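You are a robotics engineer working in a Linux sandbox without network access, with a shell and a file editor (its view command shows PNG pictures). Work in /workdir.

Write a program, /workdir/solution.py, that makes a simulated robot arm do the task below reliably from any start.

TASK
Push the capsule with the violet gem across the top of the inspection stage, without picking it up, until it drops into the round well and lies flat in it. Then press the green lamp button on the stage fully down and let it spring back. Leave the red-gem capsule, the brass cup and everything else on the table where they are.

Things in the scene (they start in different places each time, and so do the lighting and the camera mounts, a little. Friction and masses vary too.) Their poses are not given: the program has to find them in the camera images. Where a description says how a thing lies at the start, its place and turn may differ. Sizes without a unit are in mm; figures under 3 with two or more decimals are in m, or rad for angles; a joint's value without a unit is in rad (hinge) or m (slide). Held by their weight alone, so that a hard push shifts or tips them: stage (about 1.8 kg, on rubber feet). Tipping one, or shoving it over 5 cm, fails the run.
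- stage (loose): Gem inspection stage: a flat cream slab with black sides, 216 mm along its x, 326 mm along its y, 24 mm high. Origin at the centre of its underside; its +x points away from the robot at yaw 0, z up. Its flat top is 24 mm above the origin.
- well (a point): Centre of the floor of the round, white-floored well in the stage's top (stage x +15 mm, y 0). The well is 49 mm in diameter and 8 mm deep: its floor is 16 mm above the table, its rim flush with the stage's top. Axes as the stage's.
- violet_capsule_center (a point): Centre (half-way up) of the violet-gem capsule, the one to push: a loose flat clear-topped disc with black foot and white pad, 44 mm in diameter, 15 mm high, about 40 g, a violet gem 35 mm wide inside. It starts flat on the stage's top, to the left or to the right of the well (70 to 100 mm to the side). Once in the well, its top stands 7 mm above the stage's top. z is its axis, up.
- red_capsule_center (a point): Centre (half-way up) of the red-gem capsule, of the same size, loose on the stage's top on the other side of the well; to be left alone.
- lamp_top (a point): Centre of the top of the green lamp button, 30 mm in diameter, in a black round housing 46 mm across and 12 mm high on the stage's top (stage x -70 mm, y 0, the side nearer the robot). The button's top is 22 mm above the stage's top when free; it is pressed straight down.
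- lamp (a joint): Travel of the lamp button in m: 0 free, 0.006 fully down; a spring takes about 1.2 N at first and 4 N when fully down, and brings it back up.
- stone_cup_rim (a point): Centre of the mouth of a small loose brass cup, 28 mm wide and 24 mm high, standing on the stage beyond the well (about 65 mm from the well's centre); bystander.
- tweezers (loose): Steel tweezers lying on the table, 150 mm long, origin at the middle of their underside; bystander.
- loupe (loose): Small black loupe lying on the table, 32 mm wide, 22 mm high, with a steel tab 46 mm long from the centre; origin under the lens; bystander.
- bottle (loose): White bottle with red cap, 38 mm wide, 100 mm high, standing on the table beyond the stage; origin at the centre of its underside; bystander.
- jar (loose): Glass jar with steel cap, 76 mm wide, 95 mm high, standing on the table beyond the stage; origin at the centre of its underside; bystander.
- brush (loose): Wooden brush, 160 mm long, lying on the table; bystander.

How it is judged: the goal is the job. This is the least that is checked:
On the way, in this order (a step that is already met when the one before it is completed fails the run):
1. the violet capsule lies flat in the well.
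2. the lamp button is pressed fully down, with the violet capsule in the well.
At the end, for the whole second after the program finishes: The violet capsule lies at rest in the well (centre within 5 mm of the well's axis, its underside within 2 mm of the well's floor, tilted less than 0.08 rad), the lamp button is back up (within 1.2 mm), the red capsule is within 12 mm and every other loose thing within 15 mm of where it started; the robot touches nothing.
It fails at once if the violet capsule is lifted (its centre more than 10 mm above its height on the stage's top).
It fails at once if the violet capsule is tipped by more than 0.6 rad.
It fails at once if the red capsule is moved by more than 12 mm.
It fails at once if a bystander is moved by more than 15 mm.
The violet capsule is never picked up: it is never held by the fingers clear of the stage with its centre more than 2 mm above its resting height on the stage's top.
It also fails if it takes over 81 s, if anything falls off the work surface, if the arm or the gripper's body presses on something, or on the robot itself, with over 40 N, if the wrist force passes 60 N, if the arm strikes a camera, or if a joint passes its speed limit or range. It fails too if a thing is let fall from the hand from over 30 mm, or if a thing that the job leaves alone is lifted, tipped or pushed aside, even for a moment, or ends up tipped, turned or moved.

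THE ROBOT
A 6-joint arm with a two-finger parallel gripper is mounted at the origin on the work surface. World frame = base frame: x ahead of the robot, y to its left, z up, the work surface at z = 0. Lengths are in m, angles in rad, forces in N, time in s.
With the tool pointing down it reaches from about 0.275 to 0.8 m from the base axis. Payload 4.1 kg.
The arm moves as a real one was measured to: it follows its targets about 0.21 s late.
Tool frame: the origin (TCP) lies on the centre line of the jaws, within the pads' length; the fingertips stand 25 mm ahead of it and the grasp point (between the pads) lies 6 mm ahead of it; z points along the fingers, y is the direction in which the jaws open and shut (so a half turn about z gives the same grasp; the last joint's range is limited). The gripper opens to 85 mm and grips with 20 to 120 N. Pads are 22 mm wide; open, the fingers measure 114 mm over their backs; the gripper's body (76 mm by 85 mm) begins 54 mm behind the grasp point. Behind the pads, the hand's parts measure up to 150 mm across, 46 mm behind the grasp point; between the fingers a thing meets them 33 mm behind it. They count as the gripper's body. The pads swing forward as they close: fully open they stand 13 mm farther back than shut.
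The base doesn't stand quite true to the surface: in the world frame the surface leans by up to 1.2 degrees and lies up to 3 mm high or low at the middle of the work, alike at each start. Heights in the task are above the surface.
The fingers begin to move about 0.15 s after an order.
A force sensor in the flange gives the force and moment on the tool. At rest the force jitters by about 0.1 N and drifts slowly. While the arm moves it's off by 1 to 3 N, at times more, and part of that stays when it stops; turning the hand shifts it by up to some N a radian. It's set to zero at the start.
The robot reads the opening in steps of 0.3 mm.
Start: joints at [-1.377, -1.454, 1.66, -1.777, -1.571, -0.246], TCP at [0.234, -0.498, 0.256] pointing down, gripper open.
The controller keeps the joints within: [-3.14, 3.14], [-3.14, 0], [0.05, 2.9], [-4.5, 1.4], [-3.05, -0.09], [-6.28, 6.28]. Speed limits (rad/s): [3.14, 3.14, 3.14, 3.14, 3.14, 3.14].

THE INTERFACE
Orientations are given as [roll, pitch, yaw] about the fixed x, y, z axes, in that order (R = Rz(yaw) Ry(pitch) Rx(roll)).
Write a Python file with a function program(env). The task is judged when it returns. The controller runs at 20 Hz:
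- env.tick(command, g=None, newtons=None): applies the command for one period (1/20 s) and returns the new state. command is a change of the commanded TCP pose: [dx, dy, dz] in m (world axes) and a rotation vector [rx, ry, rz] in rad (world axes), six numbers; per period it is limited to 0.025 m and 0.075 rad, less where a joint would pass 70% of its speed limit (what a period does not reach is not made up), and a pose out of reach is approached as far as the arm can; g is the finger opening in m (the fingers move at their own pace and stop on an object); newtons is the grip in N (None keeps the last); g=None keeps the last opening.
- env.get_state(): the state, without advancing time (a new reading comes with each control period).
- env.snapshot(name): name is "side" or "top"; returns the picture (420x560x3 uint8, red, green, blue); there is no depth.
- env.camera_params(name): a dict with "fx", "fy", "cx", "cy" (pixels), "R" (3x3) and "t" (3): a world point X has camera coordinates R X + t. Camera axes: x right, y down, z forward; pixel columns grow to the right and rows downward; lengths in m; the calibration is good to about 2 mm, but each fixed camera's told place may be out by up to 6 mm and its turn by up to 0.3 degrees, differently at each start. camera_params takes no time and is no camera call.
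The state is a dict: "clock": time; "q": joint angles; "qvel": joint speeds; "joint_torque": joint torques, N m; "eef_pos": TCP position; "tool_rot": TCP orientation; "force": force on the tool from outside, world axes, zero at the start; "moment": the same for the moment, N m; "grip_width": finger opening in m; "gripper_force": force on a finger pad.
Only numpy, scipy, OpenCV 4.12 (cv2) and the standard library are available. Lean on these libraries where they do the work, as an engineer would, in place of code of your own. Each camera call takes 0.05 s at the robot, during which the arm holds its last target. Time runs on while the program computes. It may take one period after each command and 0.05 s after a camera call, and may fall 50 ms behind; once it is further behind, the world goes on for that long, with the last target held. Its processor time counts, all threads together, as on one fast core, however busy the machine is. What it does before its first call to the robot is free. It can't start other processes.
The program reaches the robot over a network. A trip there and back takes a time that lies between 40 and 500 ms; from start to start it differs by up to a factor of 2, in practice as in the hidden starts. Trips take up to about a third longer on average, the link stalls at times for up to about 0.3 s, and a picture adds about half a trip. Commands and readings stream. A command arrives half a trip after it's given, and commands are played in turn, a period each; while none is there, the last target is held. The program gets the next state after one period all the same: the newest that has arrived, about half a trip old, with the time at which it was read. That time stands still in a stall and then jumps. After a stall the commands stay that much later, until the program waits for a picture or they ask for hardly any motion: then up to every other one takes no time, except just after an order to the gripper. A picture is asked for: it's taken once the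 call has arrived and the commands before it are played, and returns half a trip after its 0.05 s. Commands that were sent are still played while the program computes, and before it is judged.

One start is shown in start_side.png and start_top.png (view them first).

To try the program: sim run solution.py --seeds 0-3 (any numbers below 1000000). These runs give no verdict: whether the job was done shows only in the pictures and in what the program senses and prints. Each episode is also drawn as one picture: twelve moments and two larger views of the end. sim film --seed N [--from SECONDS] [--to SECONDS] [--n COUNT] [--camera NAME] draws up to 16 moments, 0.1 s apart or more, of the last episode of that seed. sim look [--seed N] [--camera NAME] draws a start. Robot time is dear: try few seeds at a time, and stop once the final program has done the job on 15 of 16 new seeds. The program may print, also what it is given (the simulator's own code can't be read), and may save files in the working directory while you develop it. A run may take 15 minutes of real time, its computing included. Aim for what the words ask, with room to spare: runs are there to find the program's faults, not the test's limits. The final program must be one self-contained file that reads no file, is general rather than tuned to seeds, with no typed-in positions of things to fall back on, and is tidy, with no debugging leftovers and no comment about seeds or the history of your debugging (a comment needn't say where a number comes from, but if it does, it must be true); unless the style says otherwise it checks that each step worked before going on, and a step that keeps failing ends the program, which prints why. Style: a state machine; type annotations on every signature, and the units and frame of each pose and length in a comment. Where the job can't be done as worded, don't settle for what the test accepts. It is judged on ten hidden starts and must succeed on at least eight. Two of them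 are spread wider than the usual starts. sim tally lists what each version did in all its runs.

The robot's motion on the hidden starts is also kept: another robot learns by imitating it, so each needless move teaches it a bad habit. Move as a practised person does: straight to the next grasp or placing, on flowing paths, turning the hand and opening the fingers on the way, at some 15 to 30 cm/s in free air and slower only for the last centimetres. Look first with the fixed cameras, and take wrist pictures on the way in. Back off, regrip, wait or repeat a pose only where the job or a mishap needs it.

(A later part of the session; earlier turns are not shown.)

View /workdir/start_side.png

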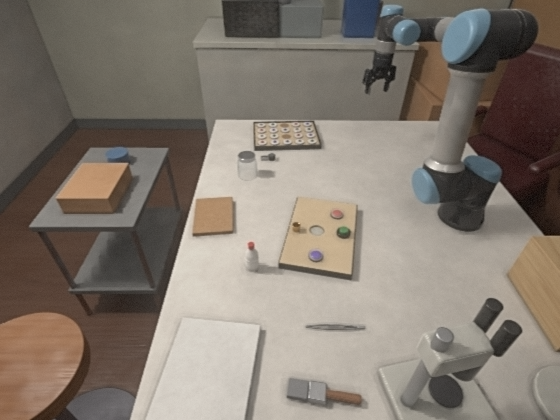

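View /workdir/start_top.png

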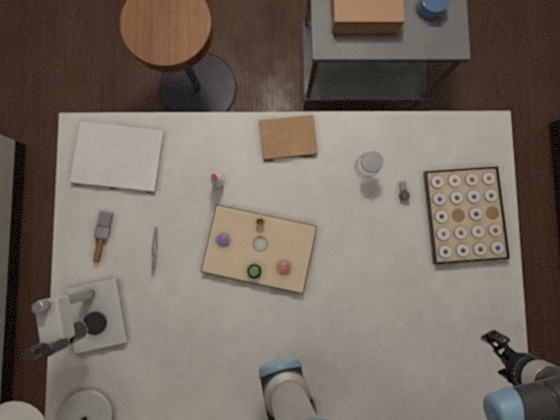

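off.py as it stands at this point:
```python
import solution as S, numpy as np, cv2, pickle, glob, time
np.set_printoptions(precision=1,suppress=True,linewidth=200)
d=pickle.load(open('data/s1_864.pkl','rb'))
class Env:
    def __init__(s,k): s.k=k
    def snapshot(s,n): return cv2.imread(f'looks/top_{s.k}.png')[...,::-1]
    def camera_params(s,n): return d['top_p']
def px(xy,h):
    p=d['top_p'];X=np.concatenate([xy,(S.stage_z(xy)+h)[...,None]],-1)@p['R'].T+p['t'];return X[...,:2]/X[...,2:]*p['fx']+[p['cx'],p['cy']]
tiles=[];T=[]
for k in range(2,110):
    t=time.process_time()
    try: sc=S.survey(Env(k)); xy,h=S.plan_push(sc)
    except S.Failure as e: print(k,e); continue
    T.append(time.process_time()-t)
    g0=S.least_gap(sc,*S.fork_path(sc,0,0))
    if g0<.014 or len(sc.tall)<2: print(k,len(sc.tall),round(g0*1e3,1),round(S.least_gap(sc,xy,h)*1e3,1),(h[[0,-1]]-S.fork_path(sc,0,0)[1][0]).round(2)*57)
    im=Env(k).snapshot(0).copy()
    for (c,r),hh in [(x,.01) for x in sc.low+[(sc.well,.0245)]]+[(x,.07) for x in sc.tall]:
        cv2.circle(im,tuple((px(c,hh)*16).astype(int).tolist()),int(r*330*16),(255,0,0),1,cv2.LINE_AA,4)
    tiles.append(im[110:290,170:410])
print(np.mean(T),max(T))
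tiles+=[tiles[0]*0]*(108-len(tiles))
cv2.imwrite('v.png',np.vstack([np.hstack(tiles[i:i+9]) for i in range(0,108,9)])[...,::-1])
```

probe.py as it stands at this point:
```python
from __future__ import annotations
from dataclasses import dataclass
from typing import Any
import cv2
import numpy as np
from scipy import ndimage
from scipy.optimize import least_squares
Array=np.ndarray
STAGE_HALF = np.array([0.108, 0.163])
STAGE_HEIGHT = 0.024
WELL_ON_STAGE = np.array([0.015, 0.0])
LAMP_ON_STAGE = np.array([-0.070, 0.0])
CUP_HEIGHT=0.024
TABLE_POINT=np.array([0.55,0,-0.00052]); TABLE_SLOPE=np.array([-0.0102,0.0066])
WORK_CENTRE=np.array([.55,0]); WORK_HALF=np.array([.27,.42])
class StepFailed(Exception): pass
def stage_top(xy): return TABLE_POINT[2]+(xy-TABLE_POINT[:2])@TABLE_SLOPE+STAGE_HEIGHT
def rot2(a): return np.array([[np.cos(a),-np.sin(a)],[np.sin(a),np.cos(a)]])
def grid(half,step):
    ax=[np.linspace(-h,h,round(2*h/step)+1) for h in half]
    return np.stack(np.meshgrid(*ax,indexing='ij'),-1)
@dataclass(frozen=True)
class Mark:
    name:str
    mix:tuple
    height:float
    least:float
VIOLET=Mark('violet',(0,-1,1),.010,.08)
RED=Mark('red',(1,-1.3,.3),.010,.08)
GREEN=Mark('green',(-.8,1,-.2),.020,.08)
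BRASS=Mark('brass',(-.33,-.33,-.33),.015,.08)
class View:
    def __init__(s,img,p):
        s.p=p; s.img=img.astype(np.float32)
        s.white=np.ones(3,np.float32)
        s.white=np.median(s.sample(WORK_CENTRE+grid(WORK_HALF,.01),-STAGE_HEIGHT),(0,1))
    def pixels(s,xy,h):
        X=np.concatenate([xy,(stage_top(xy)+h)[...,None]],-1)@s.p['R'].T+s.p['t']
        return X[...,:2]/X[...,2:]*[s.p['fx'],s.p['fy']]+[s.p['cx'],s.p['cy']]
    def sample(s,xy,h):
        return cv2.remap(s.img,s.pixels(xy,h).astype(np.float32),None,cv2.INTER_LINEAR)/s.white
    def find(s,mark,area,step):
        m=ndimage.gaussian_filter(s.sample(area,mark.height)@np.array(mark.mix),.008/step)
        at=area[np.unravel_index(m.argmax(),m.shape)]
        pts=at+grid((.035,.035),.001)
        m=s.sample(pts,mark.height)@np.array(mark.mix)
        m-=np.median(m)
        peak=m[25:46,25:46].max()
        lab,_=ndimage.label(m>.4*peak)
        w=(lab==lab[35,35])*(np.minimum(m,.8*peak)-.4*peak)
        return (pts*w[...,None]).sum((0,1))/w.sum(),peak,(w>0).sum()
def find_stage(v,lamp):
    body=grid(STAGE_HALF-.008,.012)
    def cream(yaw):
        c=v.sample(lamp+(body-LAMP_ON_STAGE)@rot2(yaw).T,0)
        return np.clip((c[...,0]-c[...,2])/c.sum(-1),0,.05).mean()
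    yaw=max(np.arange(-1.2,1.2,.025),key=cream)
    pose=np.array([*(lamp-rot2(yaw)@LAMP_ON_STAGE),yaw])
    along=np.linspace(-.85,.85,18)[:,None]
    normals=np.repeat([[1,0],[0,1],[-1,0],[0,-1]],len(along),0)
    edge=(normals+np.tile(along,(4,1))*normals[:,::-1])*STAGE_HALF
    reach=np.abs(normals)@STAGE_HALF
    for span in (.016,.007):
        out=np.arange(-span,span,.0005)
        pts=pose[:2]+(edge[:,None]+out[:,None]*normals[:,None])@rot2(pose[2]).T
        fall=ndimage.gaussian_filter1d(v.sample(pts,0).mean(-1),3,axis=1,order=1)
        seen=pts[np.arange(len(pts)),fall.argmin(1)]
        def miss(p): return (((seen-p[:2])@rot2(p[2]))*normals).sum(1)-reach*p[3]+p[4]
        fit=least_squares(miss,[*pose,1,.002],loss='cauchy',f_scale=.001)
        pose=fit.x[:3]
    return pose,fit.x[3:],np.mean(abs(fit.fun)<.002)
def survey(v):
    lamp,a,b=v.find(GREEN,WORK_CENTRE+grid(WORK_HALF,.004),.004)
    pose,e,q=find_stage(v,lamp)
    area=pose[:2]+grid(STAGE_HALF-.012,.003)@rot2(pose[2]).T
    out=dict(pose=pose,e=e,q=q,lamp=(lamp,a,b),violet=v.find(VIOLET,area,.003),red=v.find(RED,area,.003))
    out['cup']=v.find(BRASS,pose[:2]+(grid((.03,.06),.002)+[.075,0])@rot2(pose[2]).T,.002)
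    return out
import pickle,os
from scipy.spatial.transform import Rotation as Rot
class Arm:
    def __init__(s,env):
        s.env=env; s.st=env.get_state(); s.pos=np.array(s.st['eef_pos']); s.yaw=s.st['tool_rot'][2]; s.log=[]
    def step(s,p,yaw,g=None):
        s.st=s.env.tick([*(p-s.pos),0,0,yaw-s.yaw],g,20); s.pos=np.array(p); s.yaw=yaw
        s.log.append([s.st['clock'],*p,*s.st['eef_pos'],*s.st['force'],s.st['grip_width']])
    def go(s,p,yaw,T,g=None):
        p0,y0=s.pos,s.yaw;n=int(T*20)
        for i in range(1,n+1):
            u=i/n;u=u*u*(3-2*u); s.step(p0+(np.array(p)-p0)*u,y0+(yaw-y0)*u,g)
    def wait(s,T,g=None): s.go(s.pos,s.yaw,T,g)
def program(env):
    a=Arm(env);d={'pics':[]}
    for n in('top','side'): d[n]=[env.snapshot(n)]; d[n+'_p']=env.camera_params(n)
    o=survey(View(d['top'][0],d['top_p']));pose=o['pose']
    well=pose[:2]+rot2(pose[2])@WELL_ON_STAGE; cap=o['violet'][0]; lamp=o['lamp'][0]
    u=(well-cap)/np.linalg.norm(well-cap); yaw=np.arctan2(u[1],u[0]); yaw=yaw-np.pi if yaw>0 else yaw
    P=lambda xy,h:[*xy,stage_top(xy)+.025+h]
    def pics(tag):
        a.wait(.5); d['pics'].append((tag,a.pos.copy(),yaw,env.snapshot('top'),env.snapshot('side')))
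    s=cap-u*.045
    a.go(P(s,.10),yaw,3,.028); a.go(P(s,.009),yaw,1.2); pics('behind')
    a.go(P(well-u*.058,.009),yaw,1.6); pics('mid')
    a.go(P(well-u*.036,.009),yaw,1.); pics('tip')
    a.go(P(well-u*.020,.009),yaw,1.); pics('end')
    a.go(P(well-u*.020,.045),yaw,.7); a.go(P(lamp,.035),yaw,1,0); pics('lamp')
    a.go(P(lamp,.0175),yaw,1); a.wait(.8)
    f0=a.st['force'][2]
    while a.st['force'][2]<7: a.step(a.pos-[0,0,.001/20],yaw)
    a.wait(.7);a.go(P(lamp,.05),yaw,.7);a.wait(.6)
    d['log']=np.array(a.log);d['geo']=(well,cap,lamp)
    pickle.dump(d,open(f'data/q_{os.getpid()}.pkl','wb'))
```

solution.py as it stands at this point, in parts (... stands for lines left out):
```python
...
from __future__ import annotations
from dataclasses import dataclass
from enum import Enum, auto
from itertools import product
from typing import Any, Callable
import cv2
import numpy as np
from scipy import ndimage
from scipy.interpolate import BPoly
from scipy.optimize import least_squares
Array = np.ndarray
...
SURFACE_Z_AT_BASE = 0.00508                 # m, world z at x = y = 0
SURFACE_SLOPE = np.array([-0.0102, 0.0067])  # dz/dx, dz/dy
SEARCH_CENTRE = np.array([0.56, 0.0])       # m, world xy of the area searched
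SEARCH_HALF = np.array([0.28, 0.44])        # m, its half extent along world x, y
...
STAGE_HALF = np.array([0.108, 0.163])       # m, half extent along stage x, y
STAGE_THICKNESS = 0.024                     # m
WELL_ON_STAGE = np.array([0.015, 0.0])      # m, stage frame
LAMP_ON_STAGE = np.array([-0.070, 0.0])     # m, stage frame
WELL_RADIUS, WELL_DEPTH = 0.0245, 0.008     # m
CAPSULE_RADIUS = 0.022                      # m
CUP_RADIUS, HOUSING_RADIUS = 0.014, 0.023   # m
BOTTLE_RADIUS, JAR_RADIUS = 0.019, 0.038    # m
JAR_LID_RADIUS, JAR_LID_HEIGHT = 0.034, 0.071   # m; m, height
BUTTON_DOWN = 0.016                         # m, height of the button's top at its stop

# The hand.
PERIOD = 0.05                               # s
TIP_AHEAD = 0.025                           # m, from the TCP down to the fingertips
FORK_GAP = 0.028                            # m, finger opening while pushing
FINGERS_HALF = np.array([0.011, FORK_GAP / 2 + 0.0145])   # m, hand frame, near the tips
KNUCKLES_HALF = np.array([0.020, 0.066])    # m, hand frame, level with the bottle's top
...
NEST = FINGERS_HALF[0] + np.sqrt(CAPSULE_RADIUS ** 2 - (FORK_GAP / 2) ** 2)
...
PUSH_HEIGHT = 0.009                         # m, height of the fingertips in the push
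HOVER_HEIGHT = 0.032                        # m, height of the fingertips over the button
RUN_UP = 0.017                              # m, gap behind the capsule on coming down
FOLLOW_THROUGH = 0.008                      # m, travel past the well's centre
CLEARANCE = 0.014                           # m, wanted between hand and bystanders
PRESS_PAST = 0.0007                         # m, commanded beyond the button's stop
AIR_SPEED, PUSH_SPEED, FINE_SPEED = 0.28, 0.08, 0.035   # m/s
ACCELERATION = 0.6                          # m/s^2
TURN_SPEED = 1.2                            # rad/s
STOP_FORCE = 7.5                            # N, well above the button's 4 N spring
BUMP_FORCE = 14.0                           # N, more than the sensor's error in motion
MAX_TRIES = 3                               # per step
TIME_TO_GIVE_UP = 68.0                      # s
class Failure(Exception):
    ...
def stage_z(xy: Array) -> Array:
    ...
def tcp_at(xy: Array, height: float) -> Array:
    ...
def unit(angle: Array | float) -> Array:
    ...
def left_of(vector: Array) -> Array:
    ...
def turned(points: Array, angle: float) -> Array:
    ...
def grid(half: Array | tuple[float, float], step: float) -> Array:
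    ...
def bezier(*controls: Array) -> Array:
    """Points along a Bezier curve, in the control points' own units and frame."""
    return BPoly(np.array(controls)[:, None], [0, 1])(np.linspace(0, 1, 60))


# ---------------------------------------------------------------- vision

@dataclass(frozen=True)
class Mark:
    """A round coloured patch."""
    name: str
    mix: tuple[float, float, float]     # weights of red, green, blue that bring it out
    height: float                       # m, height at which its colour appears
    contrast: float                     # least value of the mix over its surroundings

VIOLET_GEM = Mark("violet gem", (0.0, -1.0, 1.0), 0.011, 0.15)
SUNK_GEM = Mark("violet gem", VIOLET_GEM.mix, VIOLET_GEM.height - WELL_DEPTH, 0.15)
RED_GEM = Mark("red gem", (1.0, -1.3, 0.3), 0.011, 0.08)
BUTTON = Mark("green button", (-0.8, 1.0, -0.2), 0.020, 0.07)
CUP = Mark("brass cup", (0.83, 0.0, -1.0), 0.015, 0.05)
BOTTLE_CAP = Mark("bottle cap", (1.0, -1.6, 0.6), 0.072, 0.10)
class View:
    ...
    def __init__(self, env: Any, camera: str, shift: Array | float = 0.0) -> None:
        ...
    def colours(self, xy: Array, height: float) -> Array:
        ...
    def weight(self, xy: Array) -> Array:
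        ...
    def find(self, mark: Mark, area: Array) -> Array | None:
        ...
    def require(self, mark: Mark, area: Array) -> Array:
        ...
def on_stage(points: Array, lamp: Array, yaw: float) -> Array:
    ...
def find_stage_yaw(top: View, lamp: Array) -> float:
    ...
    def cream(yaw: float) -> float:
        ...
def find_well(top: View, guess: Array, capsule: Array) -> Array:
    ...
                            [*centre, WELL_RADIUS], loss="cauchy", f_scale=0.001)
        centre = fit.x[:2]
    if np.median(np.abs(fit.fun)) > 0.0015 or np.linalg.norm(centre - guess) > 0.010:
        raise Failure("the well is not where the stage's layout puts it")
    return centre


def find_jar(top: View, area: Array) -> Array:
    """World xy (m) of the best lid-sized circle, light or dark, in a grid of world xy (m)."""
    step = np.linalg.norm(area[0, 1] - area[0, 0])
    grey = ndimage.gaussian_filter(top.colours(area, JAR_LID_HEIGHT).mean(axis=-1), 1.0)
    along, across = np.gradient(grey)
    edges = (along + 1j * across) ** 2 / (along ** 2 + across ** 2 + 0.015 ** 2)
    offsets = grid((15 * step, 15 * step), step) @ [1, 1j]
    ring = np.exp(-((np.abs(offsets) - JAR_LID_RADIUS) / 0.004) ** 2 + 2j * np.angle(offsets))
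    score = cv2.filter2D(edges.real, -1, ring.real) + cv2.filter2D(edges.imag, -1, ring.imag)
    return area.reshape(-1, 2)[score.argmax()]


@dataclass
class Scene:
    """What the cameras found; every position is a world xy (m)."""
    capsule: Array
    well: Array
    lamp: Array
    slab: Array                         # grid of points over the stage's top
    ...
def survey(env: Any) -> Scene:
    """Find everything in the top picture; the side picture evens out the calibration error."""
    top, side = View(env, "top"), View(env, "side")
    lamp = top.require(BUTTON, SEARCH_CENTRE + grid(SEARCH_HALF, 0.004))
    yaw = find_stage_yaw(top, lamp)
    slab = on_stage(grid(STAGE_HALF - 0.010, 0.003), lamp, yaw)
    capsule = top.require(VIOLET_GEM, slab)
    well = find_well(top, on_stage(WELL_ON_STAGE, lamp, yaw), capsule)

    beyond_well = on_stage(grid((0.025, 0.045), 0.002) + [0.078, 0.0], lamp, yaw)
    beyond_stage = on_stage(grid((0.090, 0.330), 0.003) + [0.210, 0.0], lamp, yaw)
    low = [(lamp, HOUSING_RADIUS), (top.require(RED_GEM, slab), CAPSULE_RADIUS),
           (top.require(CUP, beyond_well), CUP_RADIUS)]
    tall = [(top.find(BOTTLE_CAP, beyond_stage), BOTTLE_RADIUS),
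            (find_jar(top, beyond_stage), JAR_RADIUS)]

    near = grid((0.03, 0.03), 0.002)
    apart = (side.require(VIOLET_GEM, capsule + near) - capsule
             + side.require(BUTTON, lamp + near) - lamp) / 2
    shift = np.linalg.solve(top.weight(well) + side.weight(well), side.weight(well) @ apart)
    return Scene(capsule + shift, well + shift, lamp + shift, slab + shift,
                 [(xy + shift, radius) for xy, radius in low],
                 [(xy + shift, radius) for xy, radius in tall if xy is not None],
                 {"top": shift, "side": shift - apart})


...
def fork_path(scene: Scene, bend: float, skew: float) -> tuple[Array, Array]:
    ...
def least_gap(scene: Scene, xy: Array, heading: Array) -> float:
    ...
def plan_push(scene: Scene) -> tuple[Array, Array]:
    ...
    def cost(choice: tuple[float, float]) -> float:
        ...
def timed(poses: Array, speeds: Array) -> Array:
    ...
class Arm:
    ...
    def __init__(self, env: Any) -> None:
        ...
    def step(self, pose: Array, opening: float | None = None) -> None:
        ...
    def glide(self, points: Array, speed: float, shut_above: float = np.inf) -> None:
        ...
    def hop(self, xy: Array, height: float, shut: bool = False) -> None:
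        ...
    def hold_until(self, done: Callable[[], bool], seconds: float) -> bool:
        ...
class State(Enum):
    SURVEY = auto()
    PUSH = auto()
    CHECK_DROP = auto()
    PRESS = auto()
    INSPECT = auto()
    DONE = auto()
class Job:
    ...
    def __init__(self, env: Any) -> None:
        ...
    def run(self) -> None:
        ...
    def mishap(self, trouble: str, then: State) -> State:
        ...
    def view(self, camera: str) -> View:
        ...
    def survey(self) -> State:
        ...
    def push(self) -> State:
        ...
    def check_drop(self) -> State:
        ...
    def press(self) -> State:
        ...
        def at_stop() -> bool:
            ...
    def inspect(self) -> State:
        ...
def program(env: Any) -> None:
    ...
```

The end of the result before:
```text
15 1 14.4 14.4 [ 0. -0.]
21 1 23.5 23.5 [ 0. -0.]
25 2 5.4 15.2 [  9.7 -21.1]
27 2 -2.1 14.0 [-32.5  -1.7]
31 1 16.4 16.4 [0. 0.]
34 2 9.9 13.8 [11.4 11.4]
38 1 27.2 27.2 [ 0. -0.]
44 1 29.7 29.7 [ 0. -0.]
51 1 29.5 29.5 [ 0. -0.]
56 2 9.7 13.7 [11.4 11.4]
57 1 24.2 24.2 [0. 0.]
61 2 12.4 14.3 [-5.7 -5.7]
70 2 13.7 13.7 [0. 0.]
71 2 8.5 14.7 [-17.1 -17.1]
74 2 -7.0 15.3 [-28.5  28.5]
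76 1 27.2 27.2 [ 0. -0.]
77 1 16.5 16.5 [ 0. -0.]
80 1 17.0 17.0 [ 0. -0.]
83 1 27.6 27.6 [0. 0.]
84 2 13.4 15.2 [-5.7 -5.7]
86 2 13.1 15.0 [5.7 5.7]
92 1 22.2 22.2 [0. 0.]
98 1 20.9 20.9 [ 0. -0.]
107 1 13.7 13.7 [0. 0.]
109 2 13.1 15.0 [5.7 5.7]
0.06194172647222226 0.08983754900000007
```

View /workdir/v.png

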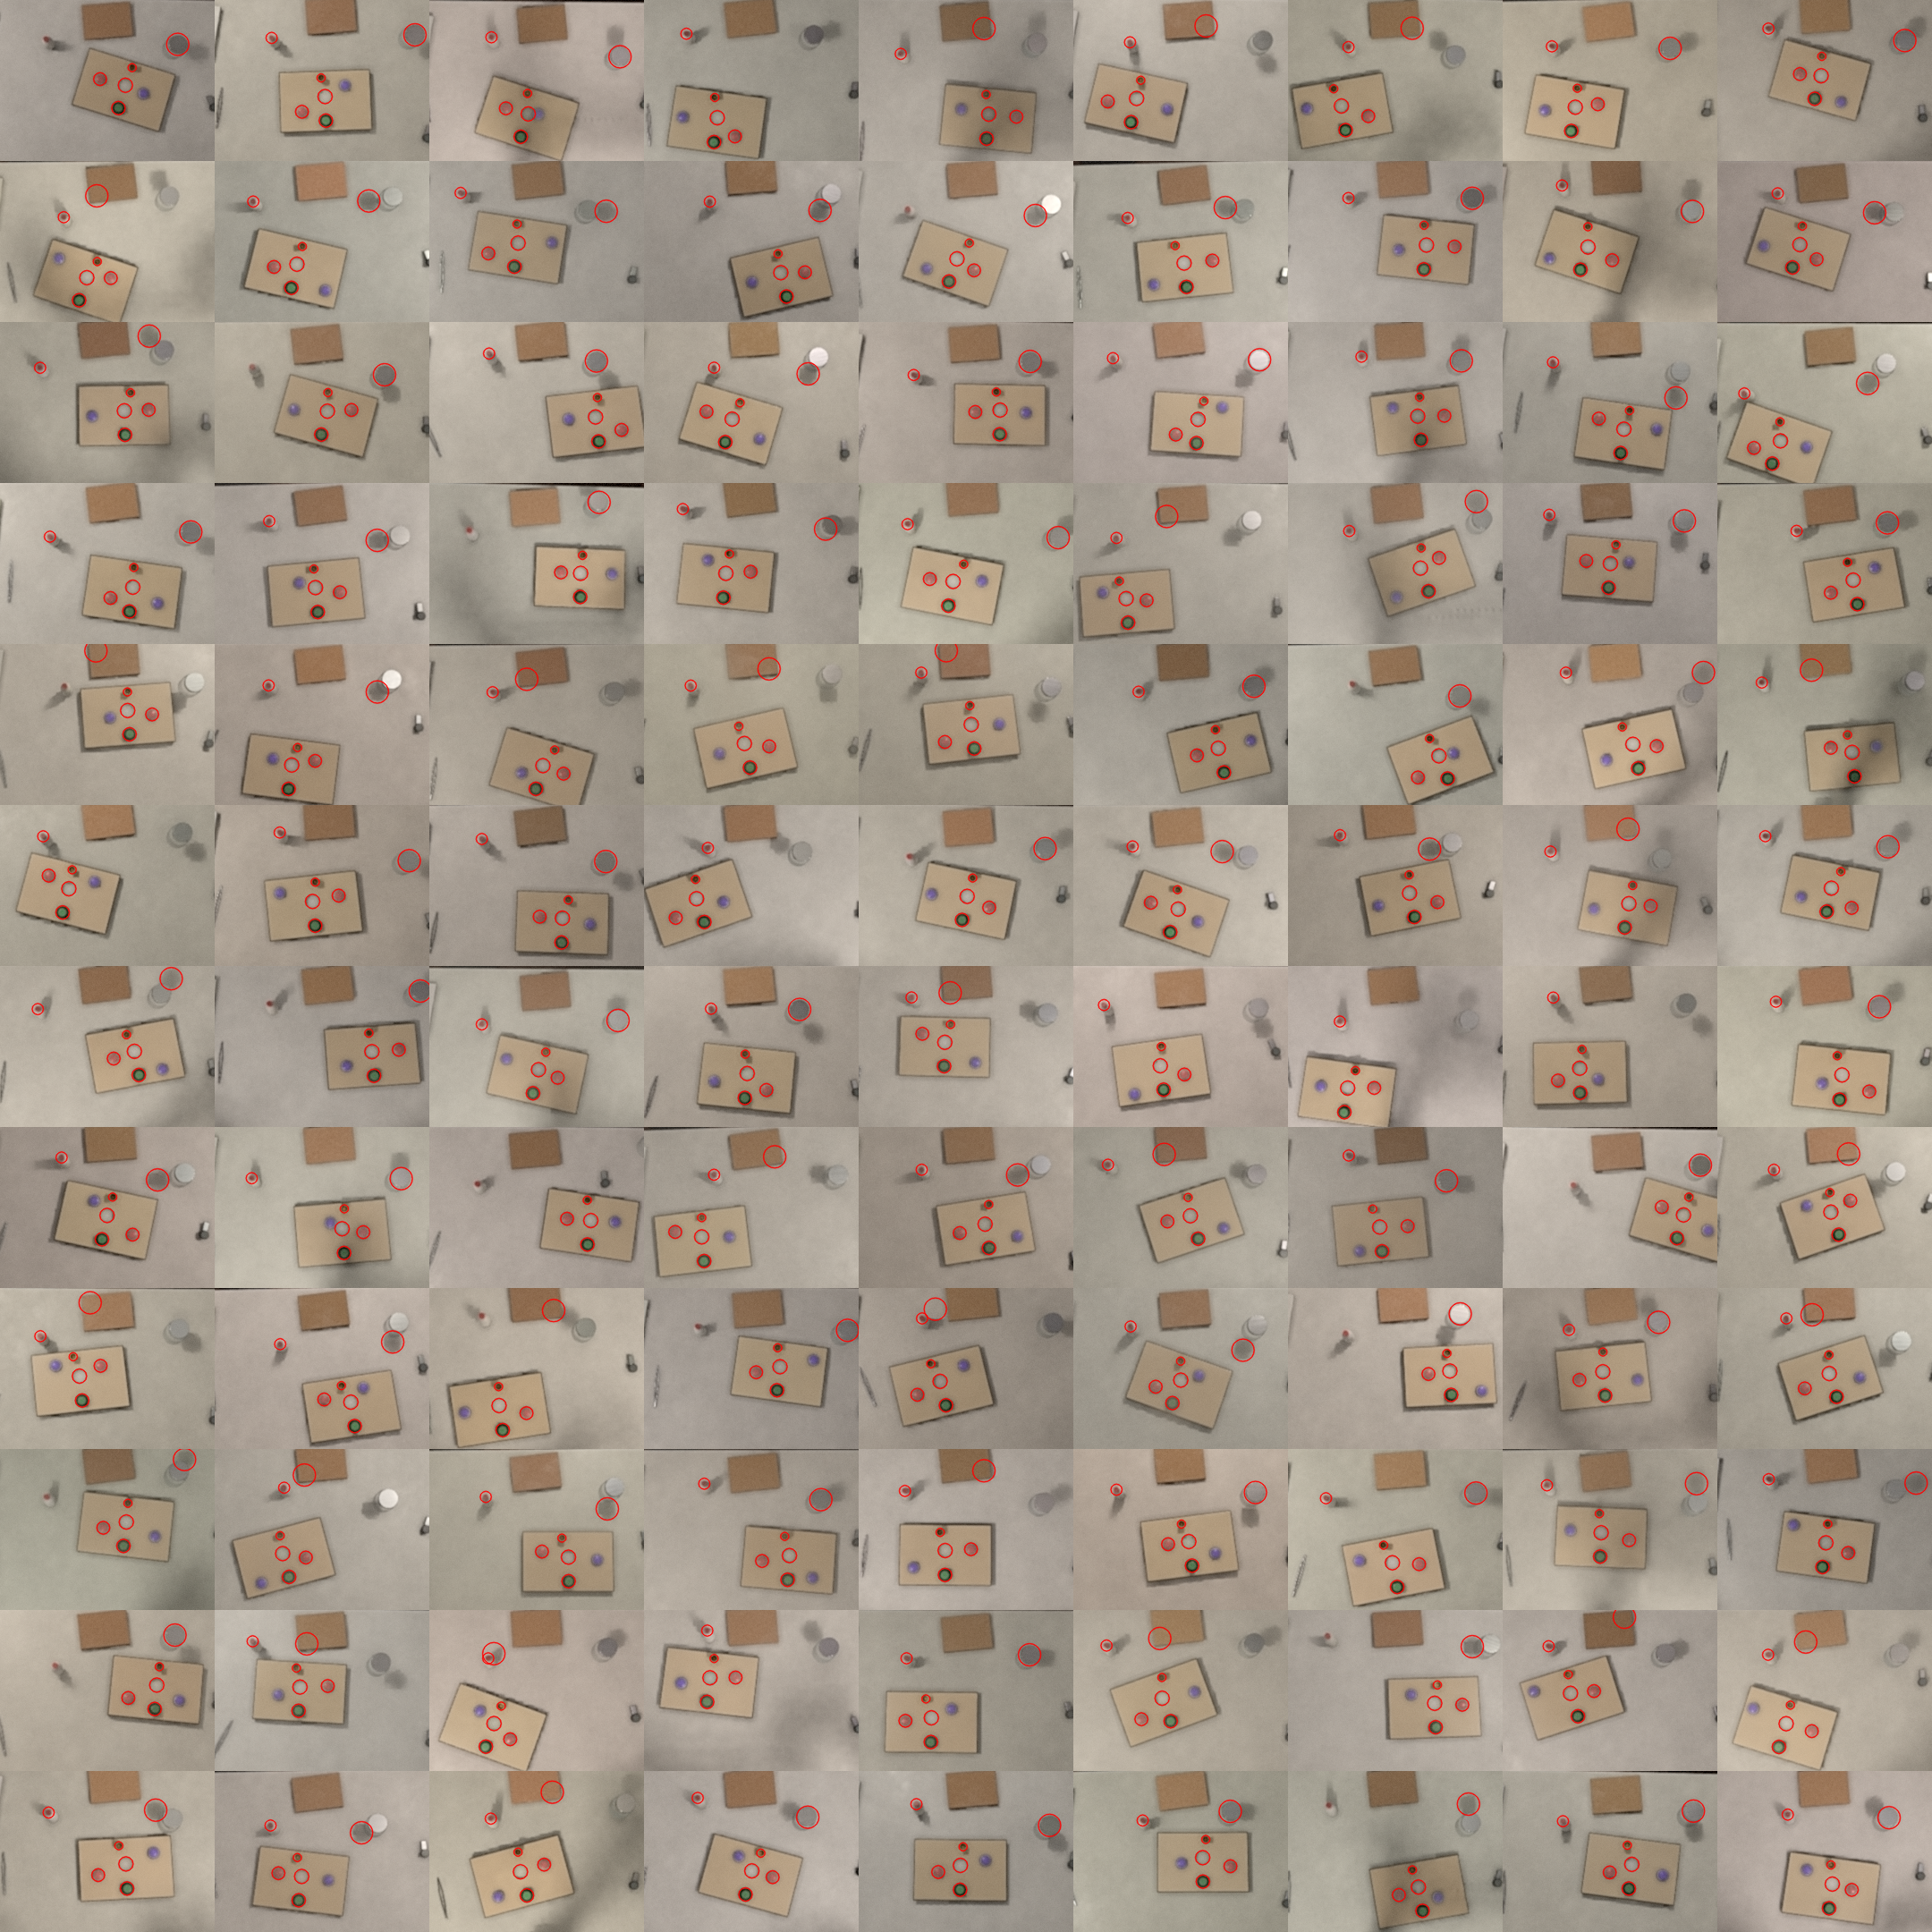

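```bash
cd /workdir; cat > mkcam.py <<'E'
# approximate side-camera parameters for the stills, by matching three blobs to the top view
import solution as S, numpy as np, cv2, pickle
from scipy.optimize import least_squares
from scipy.spatial.transform import Rotation as Rot
d=pickle.load(open('data/s1_864.pkl','rb'))
class Env:
    def __init__(s,k,sp=None): s.k=k;s.sp=sp or d['side_p']
    def snapshot(s,n): return cv2.imread(f'looks/{n}_{s.k}.png')[...,::-1]
    def camera_params(s,n): return d['top_p'] if n=='top' else s.sp
def proj(p,xy,h):
    X=np.concatenate([xy,(S.stage_z(xy)+h)[...,None]],-1)@p['R'].T+p['t'];return X[...,:2]/X[...,2:]*p['fx']+[p['cx'],p['cy']]
if __name__=='__main__':
    out={}
    for k in range(2,110):
        e=Env(k);T,V=S.View(e,'top'),S.View(e,'side');A=S.SEARCH_CENTRE+S.grid((.25,.4),.004);P=[]
        l=[v.require(S.BUTTON,A) for v in(T,V)];yaw=S.find_stage_yaw(T,l[0])
        for m in(S.BUTTON,S.VIOLET_GEM,S.RED_GEM):
            a,b=[v.require(m,S.on_stage(S.grid(S.STAGE_HALF-.01,.003),x,yaw)) for v,x in zip((T,V),l)];P.append((a,proj(d['side_p'],b,m.height),m.height))
        def cam(r):
            Q=Rot.from_rotvec(r).as_matrix();return {**d['side_p'],'R':Q@d['side_p']['R'],'t':Q@d['side_p']['t']}
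        out[k]=cam(least_squares(lambda r:np.r_[np.concatenate([proj(cam(r),a,h)-b for a,b,h in P]),r*10],[0,0,0]).x)
    pickle.dump(out,open('sidecams.pkl','wb'))
E
python3 mkcam.py; cat > v.py <<'E'
from mkcam import *
C=pickle.load(open('sidecams.pkl','rb'));tiles=[]
for k in (5,6,7,11,15,16,27,28,35,38,41,45):
    e=Env(k,C[k]);A=np.array([.73,-.27])+S.grid((.11,.13),.001)
    tiles.append(np.hstack([S.View(e,n).colours(A,.071)[::-1,::-1]*190 for n in('top','side')]))
cv2.imwrite('v.png',np.vstack([np.hstack(tiles[i:i+3]) for i in range(0,12,3)])[...,::-1].clip(0,255).astype('u1'))
E
python3 v.py
```

View /workdir/v.png

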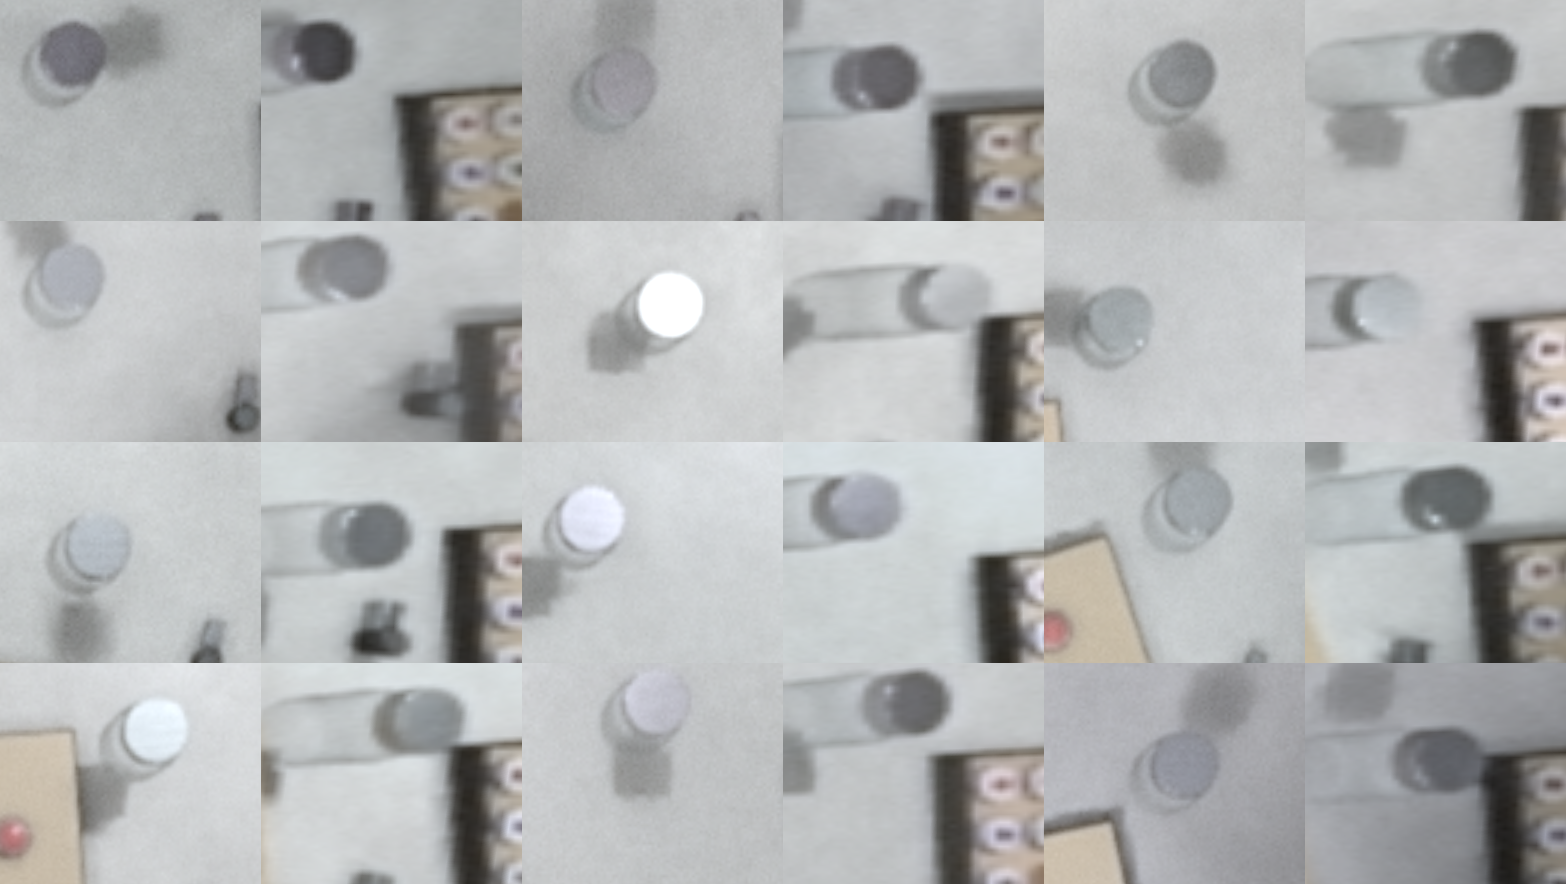

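```bash
cd /workdir; python3 - <<'E'
s=open('solution.py').read()
a=s.index('def find_jar');b=s.index('@dataclass\nclass Scene')
s=s[:a]+'''def lid_score(view: View, area: Array) -> Array:
    """How much of a grey, lid-sized circle is centred on each of a grid of world xy (m), 0 to 1."""
    step = np.linalg.norm(area[0, 1] - area[0, 0])      # m
    rgb = view.colours(area, JAR_LID_HEIGHT)
    along, across = np.gradient(cv2.GaussianBlur(rgb.mean(axis=-1), (0, 0), 0.7))
    edges = (along + 1j * across) ** 2 / (along ** 2 + across ** 2 + 0.012 ** 2)
    offsets = grid((15 * step, 15 * step), step) @ [1, 1j]
    ring = np.exp(-((np.abs(offsets) - JAR_LID_RADIUS) / 0.003) ** 2 + 2j * np.angle(offsets))
    score = cv2.filter2D(edges.real, -1, ring.real) + cv2.filter2D(edges.imag, -1, ring.imag)
    is_grey = cv2.blur(rgb[..., 0] - rgb[..., 2], (9, 9)) < 0.04
    return is_grey * score / np.abs(ring).sum()


def find_jar(top: View, side: View, area: Array) -> Array | None:
    """World xy (m) of the jar within a grid of world xy (m): a lid that both cameras show."""
    score = lid_score(top, area) * ndimage.maximum_filter(lid_score(side, area).clip(0), 7)
    print('JAR',round(score.max(),2)) if 0 else None
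    find_jar.s=score.max()
    return area.reshape(-1, 2)[score.argmax()] if score.max() > 0.0 else None


'''+s[b:]
s=s.replace("0.034, 0.071","0.032, 0.071").replace("find_jar(top, beyond_stage)","find_jar(top, side, beyond_stage)").replace("grid((0.090, 0.330), 0.003) + [0.210, 0.0]","grid((0.120, 0.360), 0.003) + [0.200, 0.0]")
open('solution.py','w').write(s)
s=open('off.py').read()
a=s.index('class Env');b=s.index('def px')
s=s[:a]+"import mkcam\nC=pickle.load(open('sidecams.pkl','rb'))\nEnv=lambda k:mkcam.Env(k,C[k])\n"+s[b:]
s=s.replace("snapshot(0)","snapshot('top')").replace("    tiles.append(im[110:290,170:410])","    cv2.putText(im,f'{k} {getattr(S.find_jar,\"s\",0):.2f}',(175,285),0,.55,(0,0,255),2);tiles.append(im[110:290,170:410])")
open('off.py','w').write(s)
E
python3 off.py
```

View /workdir/v.png

```text
11 2 -29.2 1.1 [51.3 -5.7]
25 2 5.4 15.2 [  9.7 -21.1]
34 2 9.9 13.8 [11.4 11.4]
54 the side camera does not show the violet gem
56 2 9.7 13.7 [11.4 11.4]
58 the side camera does not show the violet gem
61 2 12.4 14.3 [-5.7 -5.7]
70 2 13.7 13.7 [0. 0.]
71 2 8.5 14.7 [-17.1 -17.1]
74 2 -7.0 15.3 [-28.5  28.5]
83 1 27.6 27.6 [0. 0.]
84 2 13.4 15.2 [-5.7 -5.7]
86 2 13.1 15.0 [5.7 5.7]
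101 2 -3.6 15.8 [21.1 -9.7]
107 1 13.7 13.7 [0. 0.]
109 2 13.1 15.0 [5.7 5.7]
0.071447935245283 0.0979355420000001
```

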